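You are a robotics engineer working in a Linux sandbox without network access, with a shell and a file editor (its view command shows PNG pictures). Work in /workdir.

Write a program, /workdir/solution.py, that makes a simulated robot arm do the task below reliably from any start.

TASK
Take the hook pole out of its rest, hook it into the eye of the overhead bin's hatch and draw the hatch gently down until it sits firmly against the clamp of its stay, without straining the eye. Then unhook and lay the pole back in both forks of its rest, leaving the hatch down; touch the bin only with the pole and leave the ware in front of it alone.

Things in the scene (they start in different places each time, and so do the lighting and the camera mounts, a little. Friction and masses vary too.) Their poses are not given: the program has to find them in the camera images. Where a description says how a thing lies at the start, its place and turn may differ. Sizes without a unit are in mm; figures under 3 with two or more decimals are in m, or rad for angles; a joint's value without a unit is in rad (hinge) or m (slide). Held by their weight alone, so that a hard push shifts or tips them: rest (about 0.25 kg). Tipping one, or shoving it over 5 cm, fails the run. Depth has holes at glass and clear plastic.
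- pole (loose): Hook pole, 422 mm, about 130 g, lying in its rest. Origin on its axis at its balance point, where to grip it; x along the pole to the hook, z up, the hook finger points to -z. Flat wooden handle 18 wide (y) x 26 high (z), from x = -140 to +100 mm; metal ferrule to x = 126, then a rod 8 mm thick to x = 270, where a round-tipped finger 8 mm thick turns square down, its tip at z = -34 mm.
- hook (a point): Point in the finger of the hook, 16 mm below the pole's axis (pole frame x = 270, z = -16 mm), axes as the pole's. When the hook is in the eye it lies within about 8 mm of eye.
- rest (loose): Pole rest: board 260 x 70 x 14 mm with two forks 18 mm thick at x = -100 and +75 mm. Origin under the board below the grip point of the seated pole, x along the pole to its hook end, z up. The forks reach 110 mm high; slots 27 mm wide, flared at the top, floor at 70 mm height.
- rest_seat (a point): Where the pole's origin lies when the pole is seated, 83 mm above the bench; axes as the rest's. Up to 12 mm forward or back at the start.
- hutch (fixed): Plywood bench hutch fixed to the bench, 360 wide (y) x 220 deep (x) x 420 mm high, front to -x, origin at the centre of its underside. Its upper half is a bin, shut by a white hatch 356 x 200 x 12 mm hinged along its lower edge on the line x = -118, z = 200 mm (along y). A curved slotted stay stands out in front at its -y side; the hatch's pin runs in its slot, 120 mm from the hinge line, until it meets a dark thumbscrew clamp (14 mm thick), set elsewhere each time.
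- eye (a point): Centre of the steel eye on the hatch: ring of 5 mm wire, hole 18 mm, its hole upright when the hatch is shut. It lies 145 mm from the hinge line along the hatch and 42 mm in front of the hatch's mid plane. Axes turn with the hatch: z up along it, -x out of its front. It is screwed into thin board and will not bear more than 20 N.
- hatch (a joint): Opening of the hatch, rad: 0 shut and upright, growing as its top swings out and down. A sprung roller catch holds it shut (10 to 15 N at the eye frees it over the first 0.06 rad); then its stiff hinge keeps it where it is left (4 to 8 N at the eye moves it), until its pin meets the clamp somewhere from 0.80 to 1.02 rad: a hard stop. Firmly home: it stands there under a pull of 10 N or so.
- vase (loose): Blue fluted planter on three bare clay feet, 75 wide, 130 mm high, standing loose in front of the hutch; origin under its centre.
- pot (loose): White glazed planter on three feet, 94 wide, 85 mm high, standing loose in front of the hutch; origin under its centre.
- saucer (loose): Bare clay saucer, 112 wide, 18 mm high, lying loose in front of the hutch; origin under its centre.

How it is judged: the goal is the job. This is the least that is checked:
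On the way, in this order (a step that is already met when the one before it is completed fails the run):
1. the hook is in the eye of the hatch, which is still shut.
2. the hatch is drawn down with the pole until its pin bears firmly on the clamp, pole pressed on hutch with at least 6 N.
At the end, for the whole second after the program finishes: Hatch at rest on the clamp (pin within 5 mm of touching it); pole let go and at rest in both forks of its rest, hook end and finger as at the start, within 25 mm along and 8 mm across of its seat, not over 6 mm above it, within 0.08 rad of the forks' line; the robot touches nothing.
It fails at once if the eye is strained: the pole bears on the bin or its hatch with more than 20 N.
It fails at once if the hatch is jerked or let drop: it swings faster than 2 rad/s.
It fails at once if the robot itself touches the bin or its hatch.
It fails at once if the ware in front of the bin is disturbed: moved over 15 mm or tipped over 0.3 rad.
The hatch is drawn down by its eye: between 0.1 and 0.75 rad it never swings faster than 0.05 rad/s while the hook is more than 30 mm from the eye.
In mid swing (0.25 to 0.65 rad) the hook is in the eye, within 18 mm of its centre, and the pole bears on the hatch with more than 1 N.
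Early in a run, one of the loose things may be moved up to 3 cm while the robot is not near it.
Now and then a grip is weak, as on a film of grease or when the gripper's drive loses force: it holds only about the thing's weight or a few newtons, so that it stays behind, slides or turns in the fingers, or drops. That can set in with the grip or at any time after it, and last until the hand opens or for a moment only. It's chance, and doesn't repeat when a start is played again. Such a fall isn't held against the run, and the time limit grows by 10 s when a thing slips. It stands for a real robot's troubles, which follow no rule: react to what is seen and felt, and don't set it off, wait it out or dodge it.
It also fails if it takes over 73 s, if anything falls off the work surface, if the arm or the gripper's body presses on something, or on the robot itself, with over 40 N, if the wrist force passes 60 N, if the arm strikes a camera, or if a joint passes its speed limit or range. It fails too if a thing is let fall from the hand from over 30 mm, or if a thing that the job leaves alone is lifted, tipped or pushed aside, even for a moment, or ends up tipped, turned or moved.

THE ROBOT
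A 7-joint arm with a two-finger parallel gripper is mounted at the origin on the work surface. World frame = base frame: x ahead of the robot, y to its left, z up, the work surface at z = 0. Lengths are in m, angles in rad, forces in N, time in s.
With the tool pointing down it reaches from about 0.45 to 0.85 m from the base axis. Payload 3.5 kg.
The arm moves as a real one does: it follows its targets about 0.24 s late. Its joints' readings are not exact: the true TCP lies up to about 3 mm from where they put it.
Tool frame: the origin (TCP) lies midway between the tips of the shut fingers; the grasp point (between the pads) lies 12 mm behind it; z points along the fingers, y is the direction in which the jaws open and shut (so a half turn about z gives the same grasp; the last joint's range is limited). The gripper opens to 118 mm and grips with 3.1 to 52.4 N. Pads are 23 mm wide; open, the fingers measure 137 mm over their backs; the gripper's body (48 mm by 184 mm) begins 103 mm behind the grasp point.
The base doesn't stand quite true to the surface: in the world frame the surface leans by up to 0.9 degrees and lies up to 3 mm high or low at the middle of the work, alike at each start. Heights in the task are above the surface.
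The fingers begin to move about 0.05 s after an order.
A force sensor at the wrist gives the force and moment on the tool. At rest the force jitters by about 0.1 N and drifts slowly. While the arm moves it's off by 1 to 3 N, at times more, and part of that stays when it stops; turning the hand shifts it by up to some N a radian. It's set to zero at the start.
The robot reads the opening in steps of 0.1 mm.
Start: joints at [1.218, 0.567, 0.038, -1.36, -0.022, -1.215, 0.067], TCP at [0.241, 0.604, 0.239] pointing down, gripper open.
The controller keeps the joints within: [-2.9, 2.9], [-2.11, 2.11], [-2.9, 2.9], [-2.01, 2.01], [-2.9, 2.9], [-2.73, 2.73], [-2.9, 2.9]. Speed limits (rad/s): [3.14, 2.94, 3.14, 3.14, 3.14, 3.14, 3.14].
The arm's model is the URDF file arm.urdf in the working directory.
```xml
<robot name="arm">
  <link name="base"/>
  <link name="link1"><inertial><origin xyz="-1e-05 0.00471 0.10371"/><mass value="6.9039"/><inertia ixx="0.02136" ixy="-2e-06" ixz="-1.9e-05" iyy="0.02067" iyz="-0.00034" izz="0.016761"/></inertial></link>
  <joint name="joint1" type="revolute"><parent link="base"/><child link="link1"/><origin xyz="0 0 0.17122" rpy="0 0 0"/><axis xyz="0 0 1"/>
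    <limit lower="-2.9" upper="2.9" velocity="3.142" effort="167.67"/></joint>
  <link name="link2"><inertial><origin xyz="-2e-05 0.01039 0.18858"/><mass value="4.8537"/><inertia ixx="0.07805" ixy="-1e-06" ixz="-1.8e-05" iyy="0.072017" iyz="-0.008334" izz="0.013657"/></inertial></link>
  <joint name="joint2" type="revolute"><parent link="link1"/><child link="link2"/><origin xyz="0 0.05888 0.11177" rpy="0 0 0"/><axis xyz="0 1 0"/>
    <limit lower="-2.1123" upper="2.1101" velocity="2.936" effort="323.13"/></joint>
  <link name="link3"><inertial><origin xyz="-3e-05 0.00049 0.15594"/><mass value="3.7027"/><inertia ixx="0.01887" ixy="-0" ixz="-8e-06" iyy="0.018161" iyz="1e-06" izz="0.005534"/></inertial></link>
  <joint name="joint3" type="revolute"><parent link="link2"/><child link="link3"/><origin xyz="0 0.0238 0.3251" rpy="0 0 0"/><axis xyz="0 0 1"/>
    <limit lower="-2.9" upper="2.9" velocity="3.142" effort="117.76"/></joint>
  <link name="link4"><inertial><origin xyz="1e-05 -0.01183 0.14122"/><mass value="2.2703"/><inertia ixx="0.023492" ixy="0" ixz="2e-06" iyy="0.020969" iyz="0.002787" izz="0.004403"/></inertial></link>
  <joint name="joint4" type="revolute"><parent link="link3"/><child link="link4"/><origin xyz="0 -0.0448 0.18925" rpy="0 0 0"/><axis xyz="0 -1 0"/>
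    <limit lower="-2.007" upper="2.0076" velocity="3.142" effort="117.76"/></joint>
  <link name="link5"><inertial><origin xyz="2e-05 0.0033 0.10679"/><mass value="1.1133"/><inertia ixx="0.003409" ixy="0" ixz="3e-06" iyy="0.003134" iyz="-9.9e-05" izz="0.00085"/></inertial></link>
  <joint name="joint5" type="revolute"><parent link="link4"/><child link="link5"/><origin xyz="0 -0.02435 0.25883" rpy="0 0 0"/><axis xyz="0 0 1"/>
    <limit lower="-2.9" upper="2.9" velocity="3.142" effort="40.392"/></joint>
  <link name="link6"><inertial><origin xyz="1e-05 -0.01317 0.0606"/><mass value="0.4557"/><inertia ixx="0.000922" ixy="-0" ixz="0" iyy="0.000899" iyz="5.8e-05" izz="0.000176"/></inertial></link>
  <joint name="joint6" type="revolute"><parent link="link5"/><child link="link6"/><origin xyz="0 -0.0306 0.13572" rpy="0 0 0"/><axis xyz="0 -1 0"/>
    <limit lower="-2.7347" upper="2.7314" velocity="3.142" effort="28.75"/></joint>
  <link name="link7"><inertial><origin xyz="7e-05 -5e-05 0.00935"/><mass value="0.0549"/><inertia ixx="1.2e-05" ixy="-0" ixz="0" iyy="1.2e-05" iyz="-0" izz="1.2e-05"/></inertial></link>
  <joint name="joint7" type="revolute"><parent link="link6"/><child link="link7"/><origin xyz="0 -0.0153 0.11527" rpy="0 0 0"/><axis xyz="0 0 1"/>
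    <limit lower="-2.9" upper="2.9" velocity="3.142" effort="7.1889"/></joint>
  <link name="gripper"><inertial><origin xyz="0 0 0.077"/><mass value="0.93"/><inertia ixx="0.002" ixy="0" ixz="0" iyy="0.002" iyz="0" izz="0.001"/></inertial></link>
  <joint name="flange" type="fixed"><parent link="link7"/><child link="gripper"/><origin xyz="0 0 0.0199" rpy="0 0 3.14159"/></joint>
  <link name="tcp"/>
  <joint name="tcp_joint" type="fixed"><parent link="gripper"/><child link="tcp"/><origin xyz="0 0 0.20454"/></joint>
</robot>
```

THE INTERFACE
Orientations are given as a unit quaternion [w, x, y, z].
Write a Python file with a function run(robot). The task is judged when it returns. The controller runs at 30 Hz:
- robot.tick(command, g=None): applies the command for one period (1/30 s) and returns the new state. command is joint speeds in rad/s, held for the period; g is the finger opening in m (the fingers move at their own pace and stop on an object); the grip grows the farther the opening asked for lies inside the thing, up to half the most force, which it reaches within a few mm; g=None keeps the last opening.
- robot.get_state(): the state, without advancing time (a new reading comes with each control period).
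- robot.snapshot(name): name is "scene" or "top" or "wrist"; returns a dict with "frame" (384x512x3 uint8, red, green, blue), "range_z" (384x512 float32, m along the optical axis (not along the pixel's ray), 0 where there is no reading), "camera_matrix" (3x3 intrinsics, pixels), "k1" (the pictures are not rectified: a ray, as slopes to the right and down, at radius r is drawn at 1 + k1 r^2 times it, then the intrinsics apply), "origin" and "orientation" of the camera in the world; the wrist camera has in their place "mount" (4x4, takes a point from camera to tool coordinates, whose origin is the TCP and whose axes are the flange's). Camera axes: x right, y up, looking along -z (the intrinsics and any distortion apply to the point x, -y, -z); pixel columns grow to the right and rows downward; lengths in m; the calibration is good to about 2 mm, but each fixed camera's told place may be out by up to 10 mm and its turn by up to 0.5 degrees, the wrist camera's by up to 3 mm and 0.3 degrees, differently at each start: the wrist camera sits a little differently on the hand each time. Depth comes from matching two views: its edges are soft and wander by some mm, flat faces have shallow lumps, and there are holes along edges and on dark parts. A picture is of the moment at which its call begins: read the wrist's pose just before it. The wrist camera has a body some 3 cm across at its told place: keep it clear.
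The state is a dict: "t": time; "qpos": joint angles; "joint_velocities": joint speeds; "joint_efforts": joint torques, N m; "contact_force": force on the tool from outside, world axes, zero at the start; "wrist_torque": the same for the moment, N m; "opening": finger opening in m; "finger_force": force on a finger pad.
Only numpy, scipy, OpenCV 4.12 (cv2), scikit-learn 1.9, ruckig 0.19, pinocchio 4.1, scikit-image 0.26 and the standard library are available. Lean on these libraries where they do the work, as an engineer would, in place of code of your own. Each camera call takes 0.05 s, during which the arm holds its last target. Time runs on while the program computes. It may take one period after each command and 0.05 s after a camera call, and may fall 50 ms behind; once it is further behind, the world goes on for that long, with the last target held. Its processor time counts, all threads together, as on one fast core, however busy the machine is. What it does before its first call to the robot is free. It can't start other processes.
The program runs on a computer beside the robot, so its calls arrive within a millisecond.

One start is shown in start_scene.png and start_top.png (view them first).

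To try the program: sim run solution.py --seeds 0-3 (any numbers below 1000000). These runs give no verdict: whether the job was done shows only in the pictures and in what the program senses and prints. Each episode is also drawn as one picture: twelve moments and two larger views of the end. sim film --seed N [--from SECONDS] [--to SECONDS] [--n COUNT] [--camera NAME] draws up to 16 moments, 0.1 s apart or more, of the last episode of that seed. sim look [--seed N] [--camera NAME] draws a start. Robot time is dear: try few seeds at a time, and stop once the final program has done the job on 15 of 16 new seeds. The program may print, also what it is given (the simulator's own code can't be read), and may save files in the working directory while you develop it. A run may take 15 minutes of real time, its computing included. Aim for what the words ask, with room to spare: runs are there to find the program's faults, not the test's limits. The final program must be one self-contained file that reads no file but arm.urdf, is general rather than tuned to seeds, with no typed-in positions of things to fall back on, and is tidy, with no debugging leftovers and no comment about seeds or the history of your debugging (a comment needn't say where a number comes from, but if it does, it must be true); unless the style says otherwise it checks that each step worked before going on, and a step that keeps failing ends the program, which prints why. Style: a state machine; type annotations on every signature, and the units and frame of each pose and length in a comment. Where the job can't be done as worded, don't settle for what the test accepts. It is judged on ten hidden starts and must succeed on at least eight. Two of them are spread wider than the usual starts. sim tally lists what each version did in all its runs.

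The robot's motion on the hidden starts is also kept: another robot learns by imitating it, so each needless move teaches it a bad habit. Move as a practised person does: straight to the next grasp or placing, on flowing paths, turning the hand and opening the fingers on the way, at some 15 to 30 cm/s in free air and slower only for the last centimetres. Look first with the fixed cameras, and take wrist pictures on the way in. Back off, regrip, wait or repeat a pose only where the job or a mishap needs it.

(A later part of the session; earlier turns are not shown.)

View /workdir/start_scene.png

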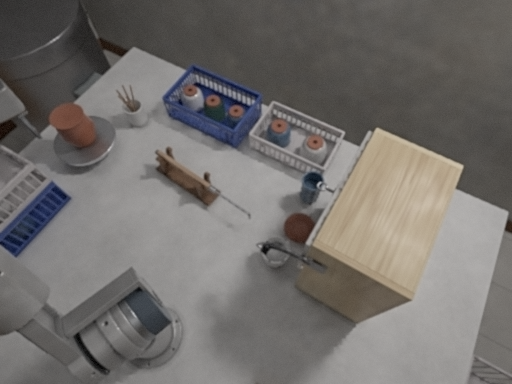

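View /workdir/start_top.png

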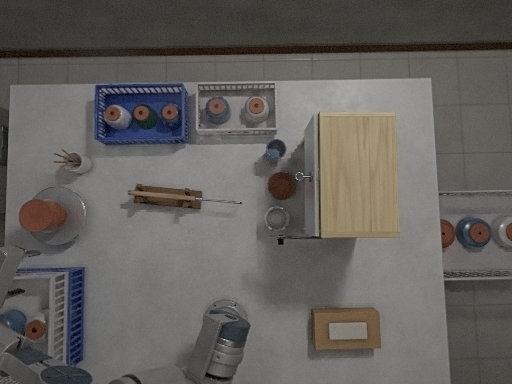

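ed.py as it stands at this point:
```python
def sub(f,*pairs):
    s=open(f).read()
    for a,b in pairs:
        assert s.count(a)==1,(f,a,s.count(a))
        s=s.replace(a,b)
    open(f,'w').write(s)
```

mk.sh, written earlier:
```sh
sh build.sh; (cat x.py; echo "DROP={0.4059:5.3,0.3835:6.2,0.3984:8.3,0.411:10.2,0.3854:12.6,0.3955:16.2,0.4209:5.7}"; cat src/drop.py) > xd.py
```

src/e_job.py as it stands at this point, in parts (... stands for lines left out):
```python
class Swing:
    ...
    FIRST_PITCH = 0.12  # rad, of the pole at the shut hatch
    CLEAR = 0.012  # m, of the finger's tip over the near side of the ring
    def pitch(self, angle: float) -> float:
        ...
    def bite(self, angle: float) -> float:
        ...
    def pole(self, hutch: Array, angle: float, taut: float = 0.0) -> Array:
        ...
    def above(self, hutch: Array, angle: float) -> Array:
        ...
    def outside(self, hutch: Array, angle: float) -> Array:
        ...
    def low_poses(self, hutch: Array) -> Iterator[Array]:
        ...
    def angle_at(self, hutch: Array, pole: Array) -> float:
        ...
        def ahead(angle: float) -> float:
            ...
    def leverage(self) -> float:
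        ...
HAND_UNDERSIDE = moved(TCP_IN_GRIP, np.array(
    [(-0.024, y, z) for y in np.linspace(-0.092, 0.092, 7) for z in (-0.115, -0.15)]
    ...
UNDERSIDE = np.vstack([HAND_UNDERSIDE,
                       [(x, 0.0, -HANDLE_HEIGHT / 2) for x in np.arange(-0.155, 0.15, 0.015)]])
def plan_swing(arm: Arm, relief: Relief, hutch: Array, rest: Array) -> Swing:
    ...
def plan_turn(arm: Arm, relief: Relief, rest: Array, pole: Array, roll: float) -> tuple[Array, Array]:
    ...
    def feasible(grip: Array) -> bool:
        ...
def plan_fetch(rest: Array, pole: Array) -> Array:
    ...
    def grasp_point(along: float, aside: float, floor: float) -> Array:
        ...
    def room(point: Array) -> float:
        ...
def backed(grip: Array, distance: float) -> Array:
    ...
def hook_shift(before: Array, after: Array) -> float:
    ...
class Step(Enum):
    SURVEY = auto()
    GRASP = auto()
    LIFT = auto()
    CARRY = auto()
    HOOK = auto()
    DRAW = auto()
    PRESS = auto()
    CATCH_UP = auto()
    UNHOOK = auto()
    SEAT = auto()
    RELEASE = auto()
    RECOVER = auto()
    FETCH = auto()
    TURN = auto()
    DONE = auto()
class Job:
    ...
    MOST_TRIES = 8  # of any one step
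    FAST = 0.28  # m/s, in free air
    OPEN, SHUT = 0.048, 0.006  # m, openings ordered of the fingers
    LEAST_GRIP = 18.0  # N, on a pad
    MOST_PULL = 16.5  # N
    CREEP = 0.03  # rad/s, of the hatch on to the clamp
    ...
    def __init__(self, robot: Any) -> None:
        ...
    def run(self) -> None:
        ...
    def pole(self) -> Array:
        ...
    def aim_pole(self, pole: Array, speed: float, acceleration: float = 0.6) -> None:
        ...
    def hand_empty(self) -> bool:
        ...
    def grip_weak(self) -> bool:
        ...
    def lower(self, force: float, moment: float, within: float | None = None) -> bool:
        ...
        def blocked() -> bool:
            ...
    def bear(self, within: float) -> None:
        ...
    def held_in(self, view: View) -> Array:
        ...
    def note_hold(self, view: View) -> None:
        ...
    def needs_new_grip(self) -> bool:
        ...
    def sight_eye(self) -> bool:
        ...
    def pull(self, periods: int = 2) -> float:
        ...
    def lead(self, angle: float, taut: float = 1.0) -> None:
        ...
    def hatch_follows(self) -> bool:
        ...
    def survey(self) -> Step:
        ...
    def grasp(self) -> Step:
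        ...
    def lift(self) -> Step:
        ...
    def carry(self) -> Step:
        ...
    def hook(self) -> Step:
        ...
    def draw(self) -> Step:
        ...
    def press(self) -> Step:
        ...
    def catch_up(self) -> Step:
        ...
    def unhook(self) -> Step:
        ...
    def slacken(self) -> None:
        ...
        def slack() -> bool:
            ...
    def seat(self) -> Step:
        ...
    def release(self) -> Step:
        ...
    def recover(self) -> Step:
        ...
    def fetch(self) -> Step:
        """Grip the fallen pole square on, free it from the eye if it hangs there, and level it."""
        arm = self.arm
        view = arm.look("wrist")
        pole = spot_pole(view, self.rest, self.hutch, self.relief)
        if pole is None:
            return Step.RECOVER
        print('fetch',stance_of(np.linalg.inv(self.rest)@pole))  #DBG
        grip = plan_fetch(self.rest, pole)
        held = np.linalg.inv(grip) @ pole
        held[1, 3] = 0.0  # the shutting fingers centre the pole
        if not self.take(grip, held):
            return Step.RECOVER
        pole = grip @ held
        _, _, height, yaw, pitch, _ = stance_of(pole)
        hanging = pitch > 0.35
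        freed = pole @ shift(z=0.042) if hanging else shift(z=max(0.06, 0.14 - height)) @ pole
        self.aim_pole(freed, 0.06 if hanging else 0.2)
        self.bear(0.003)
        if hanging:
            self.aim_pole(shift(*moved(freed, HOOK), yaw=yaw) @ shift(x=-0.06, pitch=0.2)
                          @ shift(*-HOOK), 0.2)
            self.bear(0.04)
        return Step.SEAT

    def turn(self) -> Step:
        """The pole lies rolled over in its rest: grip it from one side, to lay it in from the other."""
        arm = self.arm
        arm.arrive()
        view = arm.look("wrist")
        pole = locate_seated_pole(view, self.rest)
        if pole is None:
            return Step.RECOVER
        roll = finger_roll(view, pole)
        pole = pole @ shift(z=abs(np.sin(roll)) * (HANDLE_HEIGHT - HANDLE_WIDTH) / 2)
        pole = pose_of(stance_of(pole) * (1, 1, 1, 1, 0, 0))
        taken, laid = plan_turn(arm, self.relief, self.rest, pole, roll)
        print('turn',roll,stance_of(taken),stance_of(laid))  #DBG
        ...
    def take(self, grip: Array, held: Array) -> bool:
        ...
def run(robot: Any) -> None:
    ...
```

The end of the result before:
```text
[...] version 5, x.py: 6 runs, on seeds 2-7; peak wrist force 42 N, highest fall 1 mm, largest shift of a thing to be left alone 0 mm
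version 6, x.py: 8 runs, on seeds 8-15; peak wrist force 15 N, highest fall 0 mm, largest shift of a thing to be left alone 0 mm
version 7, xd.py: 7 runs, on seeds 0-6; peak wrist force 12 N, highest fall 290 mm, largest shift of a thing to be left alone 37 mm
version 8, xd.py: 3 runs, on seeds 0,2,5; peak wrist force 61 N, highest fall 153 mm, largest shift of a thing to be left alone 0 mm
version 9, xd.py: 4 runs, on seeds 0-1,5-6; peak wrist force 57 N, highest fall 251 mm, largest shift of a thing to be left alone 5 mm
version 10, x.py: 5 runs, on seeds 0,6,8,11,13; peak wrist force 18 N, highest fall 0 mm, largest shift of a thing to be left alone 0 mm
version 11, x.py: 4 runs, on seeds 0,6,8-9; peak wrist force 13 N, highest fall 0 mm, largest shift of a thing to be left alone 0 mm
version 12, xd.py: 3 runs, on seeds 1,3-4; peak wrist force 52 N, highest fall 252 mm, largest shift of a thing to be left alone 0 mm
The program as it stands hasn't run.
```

```bash
cd /workdir && python - <<'E'
from ed import sub
sub('src/e_job.py',('''        _, _, height, yaw, pitch, _ = stance_of(pole)
        hanging = pitch > 0.35
        freed = pole @ shift(z=0.042) if hanging else shift(z=max(0.06, 0.14 - height)) @ pole
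        self.aim_pole(freed, 0.06 if hanging else 0.2)
        self.bear(0.003)
        if hanging:
            self.aim_pole(shift(*moved(freed, HOOK), yaw=yaw) @ shift(x=-0.06, pitch=0.2)
                          @ shift(*-HOOK), 0.2)
            self.bear(0.04)
        return Step.SEAT
''','''        _, _, height, yaw, pitch, _ = stance_of(pole)
        if pitch > 0.35:
            hook = moved(self.free_hook(pole), HOOK)
            self.aim_pole(shift(*hook, yaw=yaw) @ shift(x=-0.05, pitch=0.2) @ shift(*-HOOK), 0.2)
            self.bear(0.04)
        else:
            self.aim_pole(shift(z=max(0.06, 0.14 - height)) @ pole, 0.2)
            self.bear(0.003)
        return Step.SEAT

    def free_hook(self, pole: Array) -> Array:
        """Lift the pole from the pose it hangs in until it can be drawn back; its pose by then."""
        for lift in (0.045, 0.06, 0.075):
            lifted = pole @ shift(z=lift)
            self.aim_pole(lifted, 0.04)
            self.arm.arrive()
            self.aim_pole(lifted @ shift(x=-0.016), 0.009)
            if self.lower(4.0, 1.0):
                return lifted @ shift(x=-0.016)
            print("The finger is still in the eye.")
            self.aim_pole(self.pole() @ shift(x=0.006), 0.05)
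            self.arm.arrive()
        raise StepFailed("the hanging pole does not come out of the eye")
'''))
E
sh mk.sh; sim run xd.py --seeds 4 | grep -v -e drawn -e printed; sim run xd.py --seeds 5 | grep -v -e drawn -e printed
```

```bash
cd /workdir && cat src/b_view.py src/c_fit.py
```

```bash
cd /workdir && cat src/c_hatch.py; cat src/drop.py
```

```text
seed 4: ran (47.38 s)
  peaks (forces smoothed over 0.04 s; joint_speed as a share of its limit): {'wrist_N': 25.92, 'joint_speed': 0.58}
    SURVEY 0.0; GRASP 1.92; -0.05 0.5 LIFT 3.82; held [-0.     -0.     -0.0007 -0.0008  0.0026 -0.    ] 26.183652877807617
    CARRY 4.35; The pole has slipped in the fingers.
    slip 6.0 [-0.0013  0.0001 -0.0038  0.0015 -0.0165  0.    ] 26.200203001499176
    HOOK 6.65; DRAW 7.97; PRESS 11.6; CATCH_UP 12.68; HELD NONE
    catch 0.9205927520350693 0.9358688116787265 True [ 0.0018  0.0004  0.0048 -0.0001 -0.009   0.0014]
    UNHOOK 12.92; The pole has left the hand.
    RECOVER 13.67; spot top [ 0.3069  0.0004  0.0959 -0.3529  0.6204  0.0102]
    FETCH 15.83; fetch [ 0.3065  0.0036  0.0976 -0.3284  0.6404  0.0107]
    take 0.017856 22.29914277791977 [ 0.4049  1.1227  0.0721  0.5482 -0.0287 -0.0071]
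    The finger is still in the eye.
    SEAT 26.48; prong [-0.001  -0.0009] [0.0148 0.0139]
    touch [-0.0004  0.0007  0.0853  0.0004 -0.0009  0.0019]
    RELEASE 30.37; seated [-0.0015  0.0002  0.0828  0.017  -0.0037  0.    ]
    GRASP 32.3; -0.05 0.5 LIFT 34.08; held [ 0.001   0.0001 -0.0006 -0.0039  0.001   0.    ] 26.175736784934998
    CARRY 34.62; CARRY 36.28; HOOK 37.23; DRAW 38.45; PRESS 38.72; pressed [ 0.9095  0.9383  0.0937 12.1592 12.1592] [0.015 0.008 0.01  0.011 0.012 0.015 0.016 0.019 0.023 0.016 0.017]
    UNHOOK 39.8; after 0.9361890035275968
    SEAT 41.9; prong [ 0.0001 -0.0005] [0.0156 0.0134]
    touch [-0.0009  0.0001  0.083   0.0014 -0.0006  0.001 ]
    RELEASE 44.8; seated [-0.0005 -0.0001  0.0829  0.002  -0.003   0.    ]
    Done: the hatch is on its clamp and the pole is in its rest.
    unhook F [1 0 0 1 1 1 1 0 0 0 0 0 0 1 1 1 0 0 1 1 1 0 1]
    unhook F [12 13 13 13  9  2  1  1  1  1  1  0  1  0  1  1  1  1  1  1  1  1  0]
    gap 0.133 saved d/r_49821418.pkl
    WEAK [ 4.6667 19.95  ] 21 [20.4453 13.2129 11.8935 11.5965  0.      0.     22.2991 21.9422]
1 run
seed 5: ran (31.03 s)
  peaks (forces smoothed over 0.04 s; joint_speed as a share of its limit): {'wrist_N': 19.61, 'joint_speed': 0.48}
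    SURVEY 0.0; GRASP 2.15; 0.1 0.5 LIFT 4.08; held [ 0.0005 -0.0008 -0.0003 -0.0023  0.0004  0.    ] 26.198690235614777
    CARRY 4.62; HOOK 6.92; DRAW 8.23; PRESS 11.52; pressed [ 0.7941  0.8076  2.8524 12.191  12.191 ] [ 0.01  -0.001  0.001  0.003  0.001  0.006  0.009  0.009  0.013  0.01   0.008  0.011]
    UNHOOK 14.12; after 0.8127573942342464
    SEAT 16.18; The pole has left the hand.
    RECOVER 16.8; spot top [0.1407 0.1869 0.0259 0.0294 0.0372 0.005 ]
    FETCH 19.08; fetch [0.1467 0.1847 0.0223 0.0333 0.0481 0.005 ]
    take 0.017856 26.197181940078735 [ 0.7786 -0.4877  0.7662  0.0259 -0.101  -0.0572]
    SEAT 23.73; prong [-0.0003 -0.0026] [0.0144 0.0144]
    touch [-0.0003  0.0004  0.0847  0.0001 -0.0009  0.0009]
    RELEASE 27.75; seated [ 0.0006 -0.0008  0.0831  0.0323 -0.0022  0.    ]
    Done: the hatch is on its clamp and the pole is in its rest.
    unhook F [12 12 11  9  7  4  2  2  1  2  2  2  2  2  2  2  2  3  3  2  1  1  0]
    gap 0.083 saved d/r_50234687.pkl
1 run
```

```text

# ---------------------------------------------------------------- seeing

class View:
    """One picture with the pose of its camera."""

    rays_by_lens: dict[float, Array] = {}

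    def __init__(self, shot: dict[str, Any], tcp: Array) -> None:
        """tcp: pose of the tool at the moment of the picture."""
        if "mount" in shot:
            camera = tcp @ shot["mount"]
        else:
            camera = shift(*shot["origin"])
            camera[:3, :3] = Rotation.from_quat(shot["orientation"], scalar_first=True).as_matrix()
        self.camera = camera @ shift(roll=np.pi)  # pose, with x right, y down and z ahead
        self.grip = tcp @ GRIP_IN_TCP  # pose
        self.matrix, self.k1 = shot["camera_matrix"], shot["k1"]
        self.colour = shot["frame"].astype(np.float32)
        self.depth = shot["range_z"]  # m along the optical axis
        red, blue = self.colour[..., 0], self.colour[..., 2]
        self.warmth = (red - blue) / (red + blue + 10)  # high on wood and clay
        if self.k1 not in self.rays_by_lens:
            self.rays_by_lens[self.k1] = self.trace_rays()
        self.rays = self.rays_by_lens[self.k1]

    def trace_rays(self) -> Array:
        """The ray of each pixel, with z = 1; camera frame."""
        rows, columns = np.indices(self.depth.shape)
        pixels = np.dstack([columns, rows]).reshape(-1, 1, 2).astype(np.float32)
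        slopes = cv2.undistortPoints(pixels, self.matrix, np.array([self.k1, 0, 0, 0]))
        return np.dstack([slopes.reshape(*self.depth.shape, 2), np.ones_like(self.depth)])

    def cloud(self, frame: Array, step: int = 1) -> Array:
        """The point (m, in the given pose's frame) of each step-th pixel; NaN without depth."""
        depth = self.depth[::step, ::step]
        points = self.rays[::step, ::step] * np.where(depth > 0, depth, np.nan)[..., None]
        camera = (np.linalg.inv(frame) @ self.camera).astype(np.float32)
        return moved(camera, points.reshape(-1, 3)).reshape(points.shape)

    def pixels(self, points: Array) -> Array:
        """(column, row) at which points (m, world frame) are drawn."""
        seen = local(self.camera, points)
        slopes = seen[..., :2] / seen[..., 2:]
        slopes *= 1 + self.k1 * np.minimum(np.sum(slopes**2, axis=-1, keepdims=True), 2.0)
        return slopes * np.diag(self.matrix)[:2] + self.matrix[:2, 2]

    def sample(self, image: Array, points: Array) -> Array:
        """The image's values at a 2-D grid of points (m, world frame); NaN outside the picture."""
        return cv2.remap(image, self.pixels(points).astype(np.float32), None, cv2.INTER_LINEAR,
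                         borderValue=(np.nan,) * 3)

    def bench(self) -> Array:
        """Pose of a frame that lies on the bench, as this camera sees it, by the world's origin."""
        points = self.cloud(np.eye(4), 4).reshape(-1, 3)
        slope_x, slope_y, height = fit_plane(points[np.abs(points[:, 2]) < 0.035], 0.003)
        return shift(z=height, pitch=slope_x, roll=slope_y)


def grid(frame: Array, xs: Array, ys: Array, z: float) -> Array:
    """World points (m), one row per x, of a grid laid out in the given pose's frame."""
    x, y = np.meshgrid(xs, ys, indexing="ij")
    return moved(frame, np.dstack([x, y, np.full_like(x, z)]))


def blobs(mask: Mask, least: int) -> list[Mask]:
    """The connected parts of a mask that have at least so many pixels."""
    count, labels, stats, _ = cv2.connectedComponentsWithStats(mask.astype(np.uint8))
    return [labels == i for i in range(1, count) if stats[i, cv2.CC_STAT_AREA] >= least]


def rectangle(points: Array) -> tuple[Array, float, float]:
    """Pose (x along its length), length and width (m) of the points' outline; their frame."""
    (x, y), (length, width), degrees = cv2.minAreaRect(points[:, :2].astype(np.float32))
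    if width > length:
        length, width, degrees = width, length, degrees + 90
    return shift(x, y, yaw=np.radians(degrees)), length, width


def find_rest(view: View, bench: Array) -> Array:
    """Rough pose of the rest with the pole in it, from the top camera."""
    points = view.cloud(bench)
    height = points[..., 2]
    wood = view.warmth > np.median(view.warmth[np.abs(height) < 0.005]) + 0.1
    best, best_error = None, 0.08
    for blob in blobs(wood & (height > -0.01) & (height < FORK_HEIGHT + 0.02), 300):
        outline, length, width = rectangle(points[blob])
        error = abs(length - BOARD_LENGTH - 0.015) + abs(width - BOARD_WIDTH)
        if error < best_error:
            best, best_error = bench @ outline, error
    if best is None:
        raise StepFailed("the rest is not to be seen")
    raised = ((height > 0.015) | np.isnan(height)).astype(np.float32)

    def rod_evidence(rest: Array) -> float:
        """How well a thin raised line runs ahead of the given pose."""
        across = view.sample(raised, grid(rest, np.linspace(0.16, 0.25, 20),
                                          np.linspace(-0.04, 0.04, 21), SEAT_HEIGHT))
        profile = np.nan_to_num(across).mean(axis=0)
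        return float(profile[5:-5].max() - max(profile[:3].max(), profile[-3:].max()))

    return max((best, best @ shift(yaw=np.pi)), key=rod_evidence) @ shift(x=0.020)


def find_hutch(view: View, bench: Array) -> Array:
    """Rough pose of the hutch, from the top camera."""
    points = view.cloud(bench)
    height = points[..., 2]
    wood = view.warmth > np.median(view.warmth[np.abs(height) < 0.005]) + 0.06
    for blob in blobs(wood & (np.abs(height - HUTCH_HEIGHT) < 0.015), 3000):
        outline, length, width = rectangle(points[blob])
        if abs(length - HUTCH_WIDTH) + abs(width - HUTCH_DEPTH) < 0.05:
            break
    else:
        raise StepFailed("the hutch is not to be seen")

    def hatch_evidence(hutch: Array) -> int:
        """Number of points where the hatch and its stay would be, were this the hutch's pose."""
        x, y, z = local(hutch, points.reshape(-1, 3)).T
        return np.count_nonzero((np.abs(x + 0.185) < 0.07) & (np.abs(y) < 0.2)
                                & (np.abs(z - 0.3) < 0.09))

    return bench @ max((outline @ shift(yaw=turn) for turn in (np.pi / 2, -np.pi / 2)),
                       key=hatch_evidence)


def fit_line(x: Array, y: Array) -> tuple[float, float]:
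    """Slope and intercept of a line through most of the points (m)."""
    dx, dy, x0, y0 = cv2.fitLine(np.c_[x, y].astype(np.float32) * 1000, cv2.DIST_HUBER,
                                 3.0, 0.01, 0.001).ravel()
    return float(dy / dx), float(y0 - x0 * dy / dx) / 1000


def best_strip(x: Array, y: Array, slopes: Array, width: float) -> tuple[float, float]:
    """Slope and intercept of the strip of this width (m) that holds most of the points (m)."""
    bins = np.arange(-0.15, 0.15, width / 5)
    votes = np.array([np.histogram(y - slope * x, bins)[0] for slope in slopes], dtype=float)
    row, column = np.unravel_index(ndimage.gaussian_filter1d(votes, 2).argmax(), votes.shape)
    return slopes[row], bins[column] + width / 10


def wood_threshold(view: View) -> float:
    """Warmth above which a pixel is wood, whatever the light."""
    return float(np.percentile(view.warmth[::8, ::8], 45)) + 0.09


def refine_pole(view: View, guess: Array, clear_from: float) -> Array | None:
    """Pose of the pole, given one that is right but for a few mm and its place along its axis.

    clear_from: m along the guess, from which on nothing but the forks is beside the handle.
    """
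    points = view.cloud(guess).reshape(-1, 3)
    near = (np.abs(points[:, 1]) < 0.03) & (np.abs(points[:, 2]) < 0.04) & (points[:, 0] > clear_from)
    wood = view.warmth.ravel()[near] > wood_threshold(view)
    points, pole = moved(guess, points[near]), guess
    for _ in range(3):
        x, y, z = local(pole, points).T
        top = wood & (np.abs(y) < 0.005) & (np.abs(z - HANDLE_HEIGHT / 2) < 0.008)
        if np.count_nonzero(top) < 60:
            return None
        xs = np.arange(clear_from, 0.30, 0.0005)
        warmth = view.sample(view.warmth, grid(pole, xs, np.linspace(-0.003, 0.003, 5),
                                               HANDLE_HEIGHT / 2)).mean(axis=1)
        fall = -np.nan_to_num(ndimage.gaussian_filter1d(warmth, 3, order=1))
        front = xs[np.argmax(fall * (np.abs(xs - np.percentile(x[top], 99)) < 0.012))]
        x = x - front + HANDLE_FRONT
        top &= x < HANDLE_FRONT - 0.005
        handle = wood & (np.abs(y) < 0.014) & (np.abs(z - HANDLE_HEIGHT / 2) < 0.005) & (x < 0.05)
        rod = (x > 0.135) & (x < 0.255) & (np.hypot(y, z) < 0.012)
        if np.count_nonzero(rod) < 20:
            return None
        yaw, aside = np.polyfit(x[handle | rod], y[handle | rod], 1)
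        crest = z - np.where(rod, ROD_RADIUS, HANDLE_HEIGHT / 2)
        middle = top | (rod & (np.abs(y - yaw * x - aside) < ROD_RADIUS / 2))
        pitch, above = fit_line(x[middle], crest[middle])
        pole = pole @ shift(front - HANDLE_FRONT, aside, above, yaw, pitch)
    return pole


def locate_seated_pole(view: View, rest: Array) -> Array | None:
    """Pose of the pole in its rest, from the wrist camera; rest: a pose good to some cm."""
    seat = on_bench(view.bench(), rest) @ shift(z=SEAT_HEIGHT)
    x, y, z = view.cloud(seat, 2).reshape(-1, 3).T
    level = (np.abs(z - 0.007) < 0.011) & (np.abs(x - 0.06) < 0.24) & (np.abs(y) < 0.1)
    wood = view.warmth[::2, ::2].ravel() > wood_threshold(view)
    level &= wood | (np.abs(y) < 0.03)
    yaw, aside = best_strip(x[level], y[level], np.arange(-0.3, 0.3, 0.015), HANDLE_WIDTH)
    pole = refine_pole(view, seat @ shift(y=aside, yaw=yaw), -0.07)
    if pole is None:
        return None
    x, _, z, _, pitch, _ = np.abs(stance_of(np.linalg.inv(seat) @ pole))
    return pole if x < 0.07 and z < 0.015 and pitch < 0.08 else None


def locate_held_pole(view: View) -> Array | None:
    """Pose of the pole in the grip frame, from the wrist camera; None if it is not made out."""
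    x, y, z = view.cloud(view.grip, 2).reshape(-1, 3).T
    wood = view.warmth[::2, ::2].ravel() > wood_threshold(view)
    top = wood & (np.abs(y) < 0.007) & (x > 0.015) & (np.hypot(x, z) < 0.2)
    if np.count_nonzero(top) < 20:
        return None
    slopes = np.tan(np.arange(-0.8, 0.8, 0.02))
    slope, crest = best_strip(x[top], z[top] - HANDLE_HEIGHT / 2, slopes, 0.006)
    if abs(crest) > 0.04:
        return None
    guess = view.grip @ shift(z=crest + HANDLE_HEIGHT / 2, pitch=np.arctan(slope))
    pole = refine_pole(view, guess @ shift(z=-HANDLE_HEIGHT / 2), 0.02)
    return None if pole is None else np.linalg.inv(view.grip) @ pole


def on_bench(bench: Array, pose: Array) -> Array:
    """The pose, stood upright on the bench."""
    x, y, _, yaw, _, _ = stance_of(np.linalg.inv(bench) @ pose)
    return bench @ shift(x, y, yaw=yaw)


def locate_rest(view: View, guess: Array) -> Array | None:
    """Pose of the rest, from the wrist camera; guess: a pose good to some cm."""
    guess = on_bench(view.bench(), guess)
    x, y, z = view.cloud(guess)[view.warmth > wood_threshold(view)].T
    near = (np.abs(x) < 0.17) & (np.abs(y) < 0.08)
    x, y, z = x[near], y[near], z[near]
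    board = np.abs(z - BOARD_HEIGHT) < 0.004
    middles = []
    for along in np.arange(-0.12, 0.12, 0.008):
        across = y[board & (np.abs(x - along) < 0.004)]
        if len(across) > 20:
            right, left = np.percentile(across, [1, 99])
            if abs(left - right - BOARD_WIDTH + 0.002) < 0.005:
                middles.append((along, (left + right) / 2))
    if len(middles) < 6:
        return None
    yaw, aside = fit_line(*np.transpose(middles))
    beside = np.abs(y - yaw * x - aside)
    prongs = (np.abs(z - FORK_HEIGHT + 0.003) < 0.005) & (beside > 0.016) & (beside < 0.045) & (x > 0)
    if np.count_nonzero(prongs) < 30:
        return None
    along = np.mean(np.percentile((x + yaw * y)[prongs], [5, 95])) - FORKS_X[1]
    return guess @ shift(y=aside, yaw=yaw) @ shift(x=along)


def follow_rest(view: View, rest: Array) -> Array:
    """Pose of the rest, shifted as far as the better seen prong of its front fork has moved."""
    x, y, z = view.cloud(rest)[view.warmth > wood_threshold(view)].T
    tops = (np.abs(z - FORK_HEIGHT + 0.003) < 0.005) & (np.hypot(x - FORKS_X[1], y) < 0.075)
    side = np.sign(np.median(y[tops])) if tops.any() else 1.0
    prong = np.c_[x, y][tops & (y * side > 0)]
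    if len(prong) < 100:
        return rest
    low, high = np.percentile(prong, [5, 95], axis=0)
    offset = (low + high) / 2 - (FORKS_X[1], side * PRONG_SPREAD)
    print('prong',offset,high-low)  #DBG
    whole = np.all(np.abs(high - low - 0.014) < 0.007)
    return rest @ shift(*offset) if whole and np.linalg.norm(offset) > 0.004 else rest


def rest_gap(points: Array) -> Array:
    """Distance (m) of points (rest frame) from the boxes round the rest's board and forks."""
    boxes = [(np.mean(FORKS_X), BOARD_LENGTH, BOARD_HEIGHT),
             *((x, FORK_THICKNESS, FORK_HEIGHT) for x in FORKS_X)]
    return np.min([np.linalg.norm(np.maximum(
        np.abs(points - (x, 0, 0)) - (length / 2, BOARD_WIDTH / 2, height), 0), axis=1)
        for x, length, height in boxes], axis=0)


def spot_pole(view: View, rest: Array, hutch: Array, relief: Relief) -> Array | None:
    """Pose, but for its roll, of a fallen pole: the slimmest stretch of wood before the hutch."""
    frame = on_bench(view.bench(), rest)
    points = view.cloud(frame)[view.warmth > wood_threshold(view)]
    x, y, z = points.T
    of_rest = rest_gap(points) < 0.003 + 0.01 * local(frame, view.camera[:3, 3])[2]
    before_hutch = local(np.linalg.inv(frame) @ hutch, points)[:, 0] < HINGE[0] - 0.02
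    points = points[before_hutch & ~of_rest & (z > 0.005) & (z < 0.3) & (x > -0.2) & (np.abs(y) < 0.35)]
    voxels = np.unique(np.round(points / 0.006), axis=0) * 0.006
    of_clutter = (voxels[:, 2] > 0.04) & (voxels[:, 2] < relief.height_at(moved(frame, voxels)))
    voxels = voxels[~of_clutter]
    if len(voxels) < 40:
        return None

    def line_through(start: Array, end: Array) -> Array:
        """Pose, in frame, midway between two points (m); a fall does not turn a pole end for end."""
        dx, dy, dz = (end - start) * np.copysign(1, end[0] - start[0])
        return shift(*(start + end) / 2, yaw=np.arctan2(dy, dx), pitch=np.arctan2(dz, np.hypot(dx, dy)))

    def slimness(line: Array) -> int:
        """Number of voxels on a line (a pose in frame), less those that lie close beside it."""
        along, *across = local(line, voxels).T
        away = np.hypot(*across)[np.abs(along) < 0.16]
        return np.count_nonzero(away < 0.014) - 2 * np.count_nonzero(np.abs(away - 0.034) < 0.01)

    pairs = np.random.default_rng(0).choice(voxels, (1500, 2))
    pairs = pairs[np.abs(np.linalg.norm(pairs[:, 0] - pairs[:, 1], axis=1) - 0.15) < 0.07][:200]
    if len(pairs) == 0:
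        return None
    line = max((line_through(*pair) for pair in pairs), key=slimness)
    for _ in range(3):
        x, y, z = local(line, points).T
        handle = (np.hypot(y, z) < 0.018) & (np.abs(x) < 0.19)
        if np.count_nonzero(handle) < 60:
            return None
        (yaw, aside), (pitch, above) = (np.polyfit(x[handle], v[handle], 1) for v in (y, z))
        line = line @ shift(0, aside, above, yaw, pitch)
    x, y, z = local(line, points[handle]).T
    back, front = np.percentile(x, [0.3, 99.7])
    if front - back < 0.15 or slimness(line) < 40:
        return None
    axis = shift(front - HANDLE_FRONT, np.mean(np.percentile(y, [5, 95])),
                 np.percentile(z, 80) - (HANDLE_WIDTH + HANDLE_HEIGHT) / 4)
    return pose_of(stance_of(frame @ line @ axis) * (1, 1, 1, 1, 1, 0))


def finger_roll(view: View, pole: Array) -> float:
    """Roll (rad) of the pole about its axis, from where its finger points; 0 if that is down."""
    x, y, z = view.cloud(pole).reshape(-1, 3).T
    finger = ((np.abs(x - HOOK[0]) < 0.01) & (np.abs(np.hypot(y, z) - 0.024) < 0.011)
              & ((np.abs(y) > 0.011) | (z > 0)))
    if np.count_nonzero(finger) < 15:
        return 0.0
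    return float(np.arctan2(np.median(y[finger]), -np.median(z[finger])))
```

```text

def hatch_pose(hutch: Array, angle: float) -> Array:
    """Pose of the hatch when it is open by this angle (rad)."""
    return hutch @ shift(*HINGE, pitch=angle)


def refine_hutch(view: View, guess: Array) -> Array | None:
    """Pose of the hutch, from the wrist camera's view of the shut hatch; guess: good to 3 cm."""
    hutch = on_bench(view.bench(), guess)
    points = view.cloud(hatch_pose(hutch, 0)).reshape(-1, 3)
    x, y, z = points[(np.abs(points[:, 0]) < 0.05) & (np.abs(points[:, 2] - 0.1) < 0.085)].T
    face = np.abs(np.abs(y) - 0.095) < 0.05
    if np.count_nonzero(face) < 1000:
        return None
    skew, lean, offset = fit_plane(np.c_[y, z - EYE[2], x][face][::3], 0.002)
    flush = np.abs(x - skew * y - lean * (z - EYE[2]) - offset) < 0.004
    middles = []
    for height in np.arange(0.018, 0.095, 0.004):  # below the stay
        across = y[flush & (np.abs(z - height) < 0.002)]
        if len(across) > 100 and abs(np.ptp(across) - HATCH_WIDTH) < 0.012:
            middles.append((across.min() + across.max()) / 2)
    if len(middles) < 4:
        return None
    middle = np.median(middles)
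    face_middle = shift(HINGE[0] + offset + skew * middle, middle, yaw=-skew)
    return hutch @ face_middle @ shift(x=-HINGE[0] - HATCH_FACE)


def measure_hatch(view: View, hutch: Array) -> float | None:
    """Angle (rad) by which the hatch is open, from the slope of its face."""
    points = view.cloud(hatch_pose(hutch, 0), 2).reshape(-1, 3)
    x, y, z = points.T
    bearing = np.arctan2(-x, z)
    panel = ((np.abs(np.abs(y) - 0.095) < 0.06) & (np.abs(np.hypot(x, z) - 0.105) < 0.08)
             & (bearing > -0.1) & (bearing < CLAMP_RANGE[1] + 0.3))
    if np.count_nonzero(panel) < 150:
        return None
    rough = np.median(bearing[panel])
    face = local(shift(pitch=rough), points[panel])[:, [1, 2, 0]]
    return float(rough - np.arctan(fit_plane(face, 0.002)[1]))


def measure_clamp(view: View, hutch: Array) -> float | None:
    """Hatch angle (rad) at which the pin meets the clamp, whose head stands proud of the stay."""
    x, y, z = view.cloud(hatch_pose(hutch, 0)).reshape(-1, 3).T
    stay = (np.abs(y + HATCH_WIDTH / 2) < 0.015) & (np.abs(np.hypot(x, z) - PIN_REACH) < 0.015)
    y, angle = y[stay], np.arctan2(-x[stay], z[stay])
    open_part = (angle > 0.5) & (angle < 1.3)
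    if np.count_nonzero(open_part) < 100:
        return None
    proud = y - np.median(y[open_part]) > 0.003
    head = angle[proud & (np.abs(angle - PIN_TO_CLAMP - np.mean(CLAMP_RANGE)) < 0.21)]
    if len(head) < 12:
        return None
    head = head[np.abs(head - np.median(head)) < 0.08]
    if len(head) < 12:
        return None
    return float(np.mean(np.percentile(head, [10, 90]))) - PIN_TO_CLAMP


class Relief:
    """Heights of the things on the bench, the pole left out, widened by a safety margin."""

    CELL = 0.005  # m
    SPAN = 1.2  # m, from the robot's base to the map's edges

    def __init__(self, view: View, bench: Array, rest: Array) -> None:
        points = view.cloud(bench).reshape(-1, 3)
        points = points[(points[:, 2] > 0.02) & (points[:, 2] < 0.25)]
        x, y, _ = local(np.linalg.inv(bench) @ rest, points).T
        points = points[(np.abs(y) > 0.055) | (np.abs(x - 0.065) > 0.235)]
        self.heights = np.zeros((round(2 * self.SPAN / self.CELL) + 1,) * 2, np.float32)
        np.maximum.at(self.heights, self.cells(points), points[:, 2] + 0.01)
        self.heights = cv2.dilate(self.heights, cv2.getStructuringElement(cv2.MORPH_ELLIPSE, (13, 13)))

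    def cells(self, points: Array) -> tuple[NDArray[np.int_], ...]:
        """Map indices of points (m, world frame)."""
        within = np.clip(points[:, :2], -self.SPAN, self.SPAN)
        return tuple(((within + self.SPAN) / self.CELL).astype(int).T)

    def height_at(self, points: Array) -> Array:
        """Height (m) over the bench of what stands at the points (m, world frame)."""
        return self.heights[self.cells(points)]

    def headroom(self, points: Array, rest: Array) -> float:
        """Least height (m) of the points (m, world frame) over the bench, its things and the rest."""
        x, y, z = local(rest, points).T
        beside = np.abs(y) < BOARD_WIDTH / 2 + 0.025
        on_fork = np.min(np.abs(x[:, None] - FORKS_X), axis=1) < FORK_THICKNESS / 2 + 0.02
        of_rest = beside * np.where(on_fork, FORK_HEIGHT,
                                    BOARD_HEIGHT * (np.abs(x) < BOARD_LENGTH / 2 + 0.03))
        return float(np.min(z - np.maximum(self.height_at(points), of_rest)))

_T=Rec.tick
def _tick(s,c,g=None):
    if not hasattr(s,'td'): s.td=DROP[round(float(s.S[0][2]['origin'][0]),4)];s.done=False
    if s.st['t']>s.td and not s.done and g is not None:
        if g>.02: s.done=True
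        else: g=.019 if s.st['t']<s.td+.45 else g
    return _T(s,c,g)
Rec.tick=_tick
```

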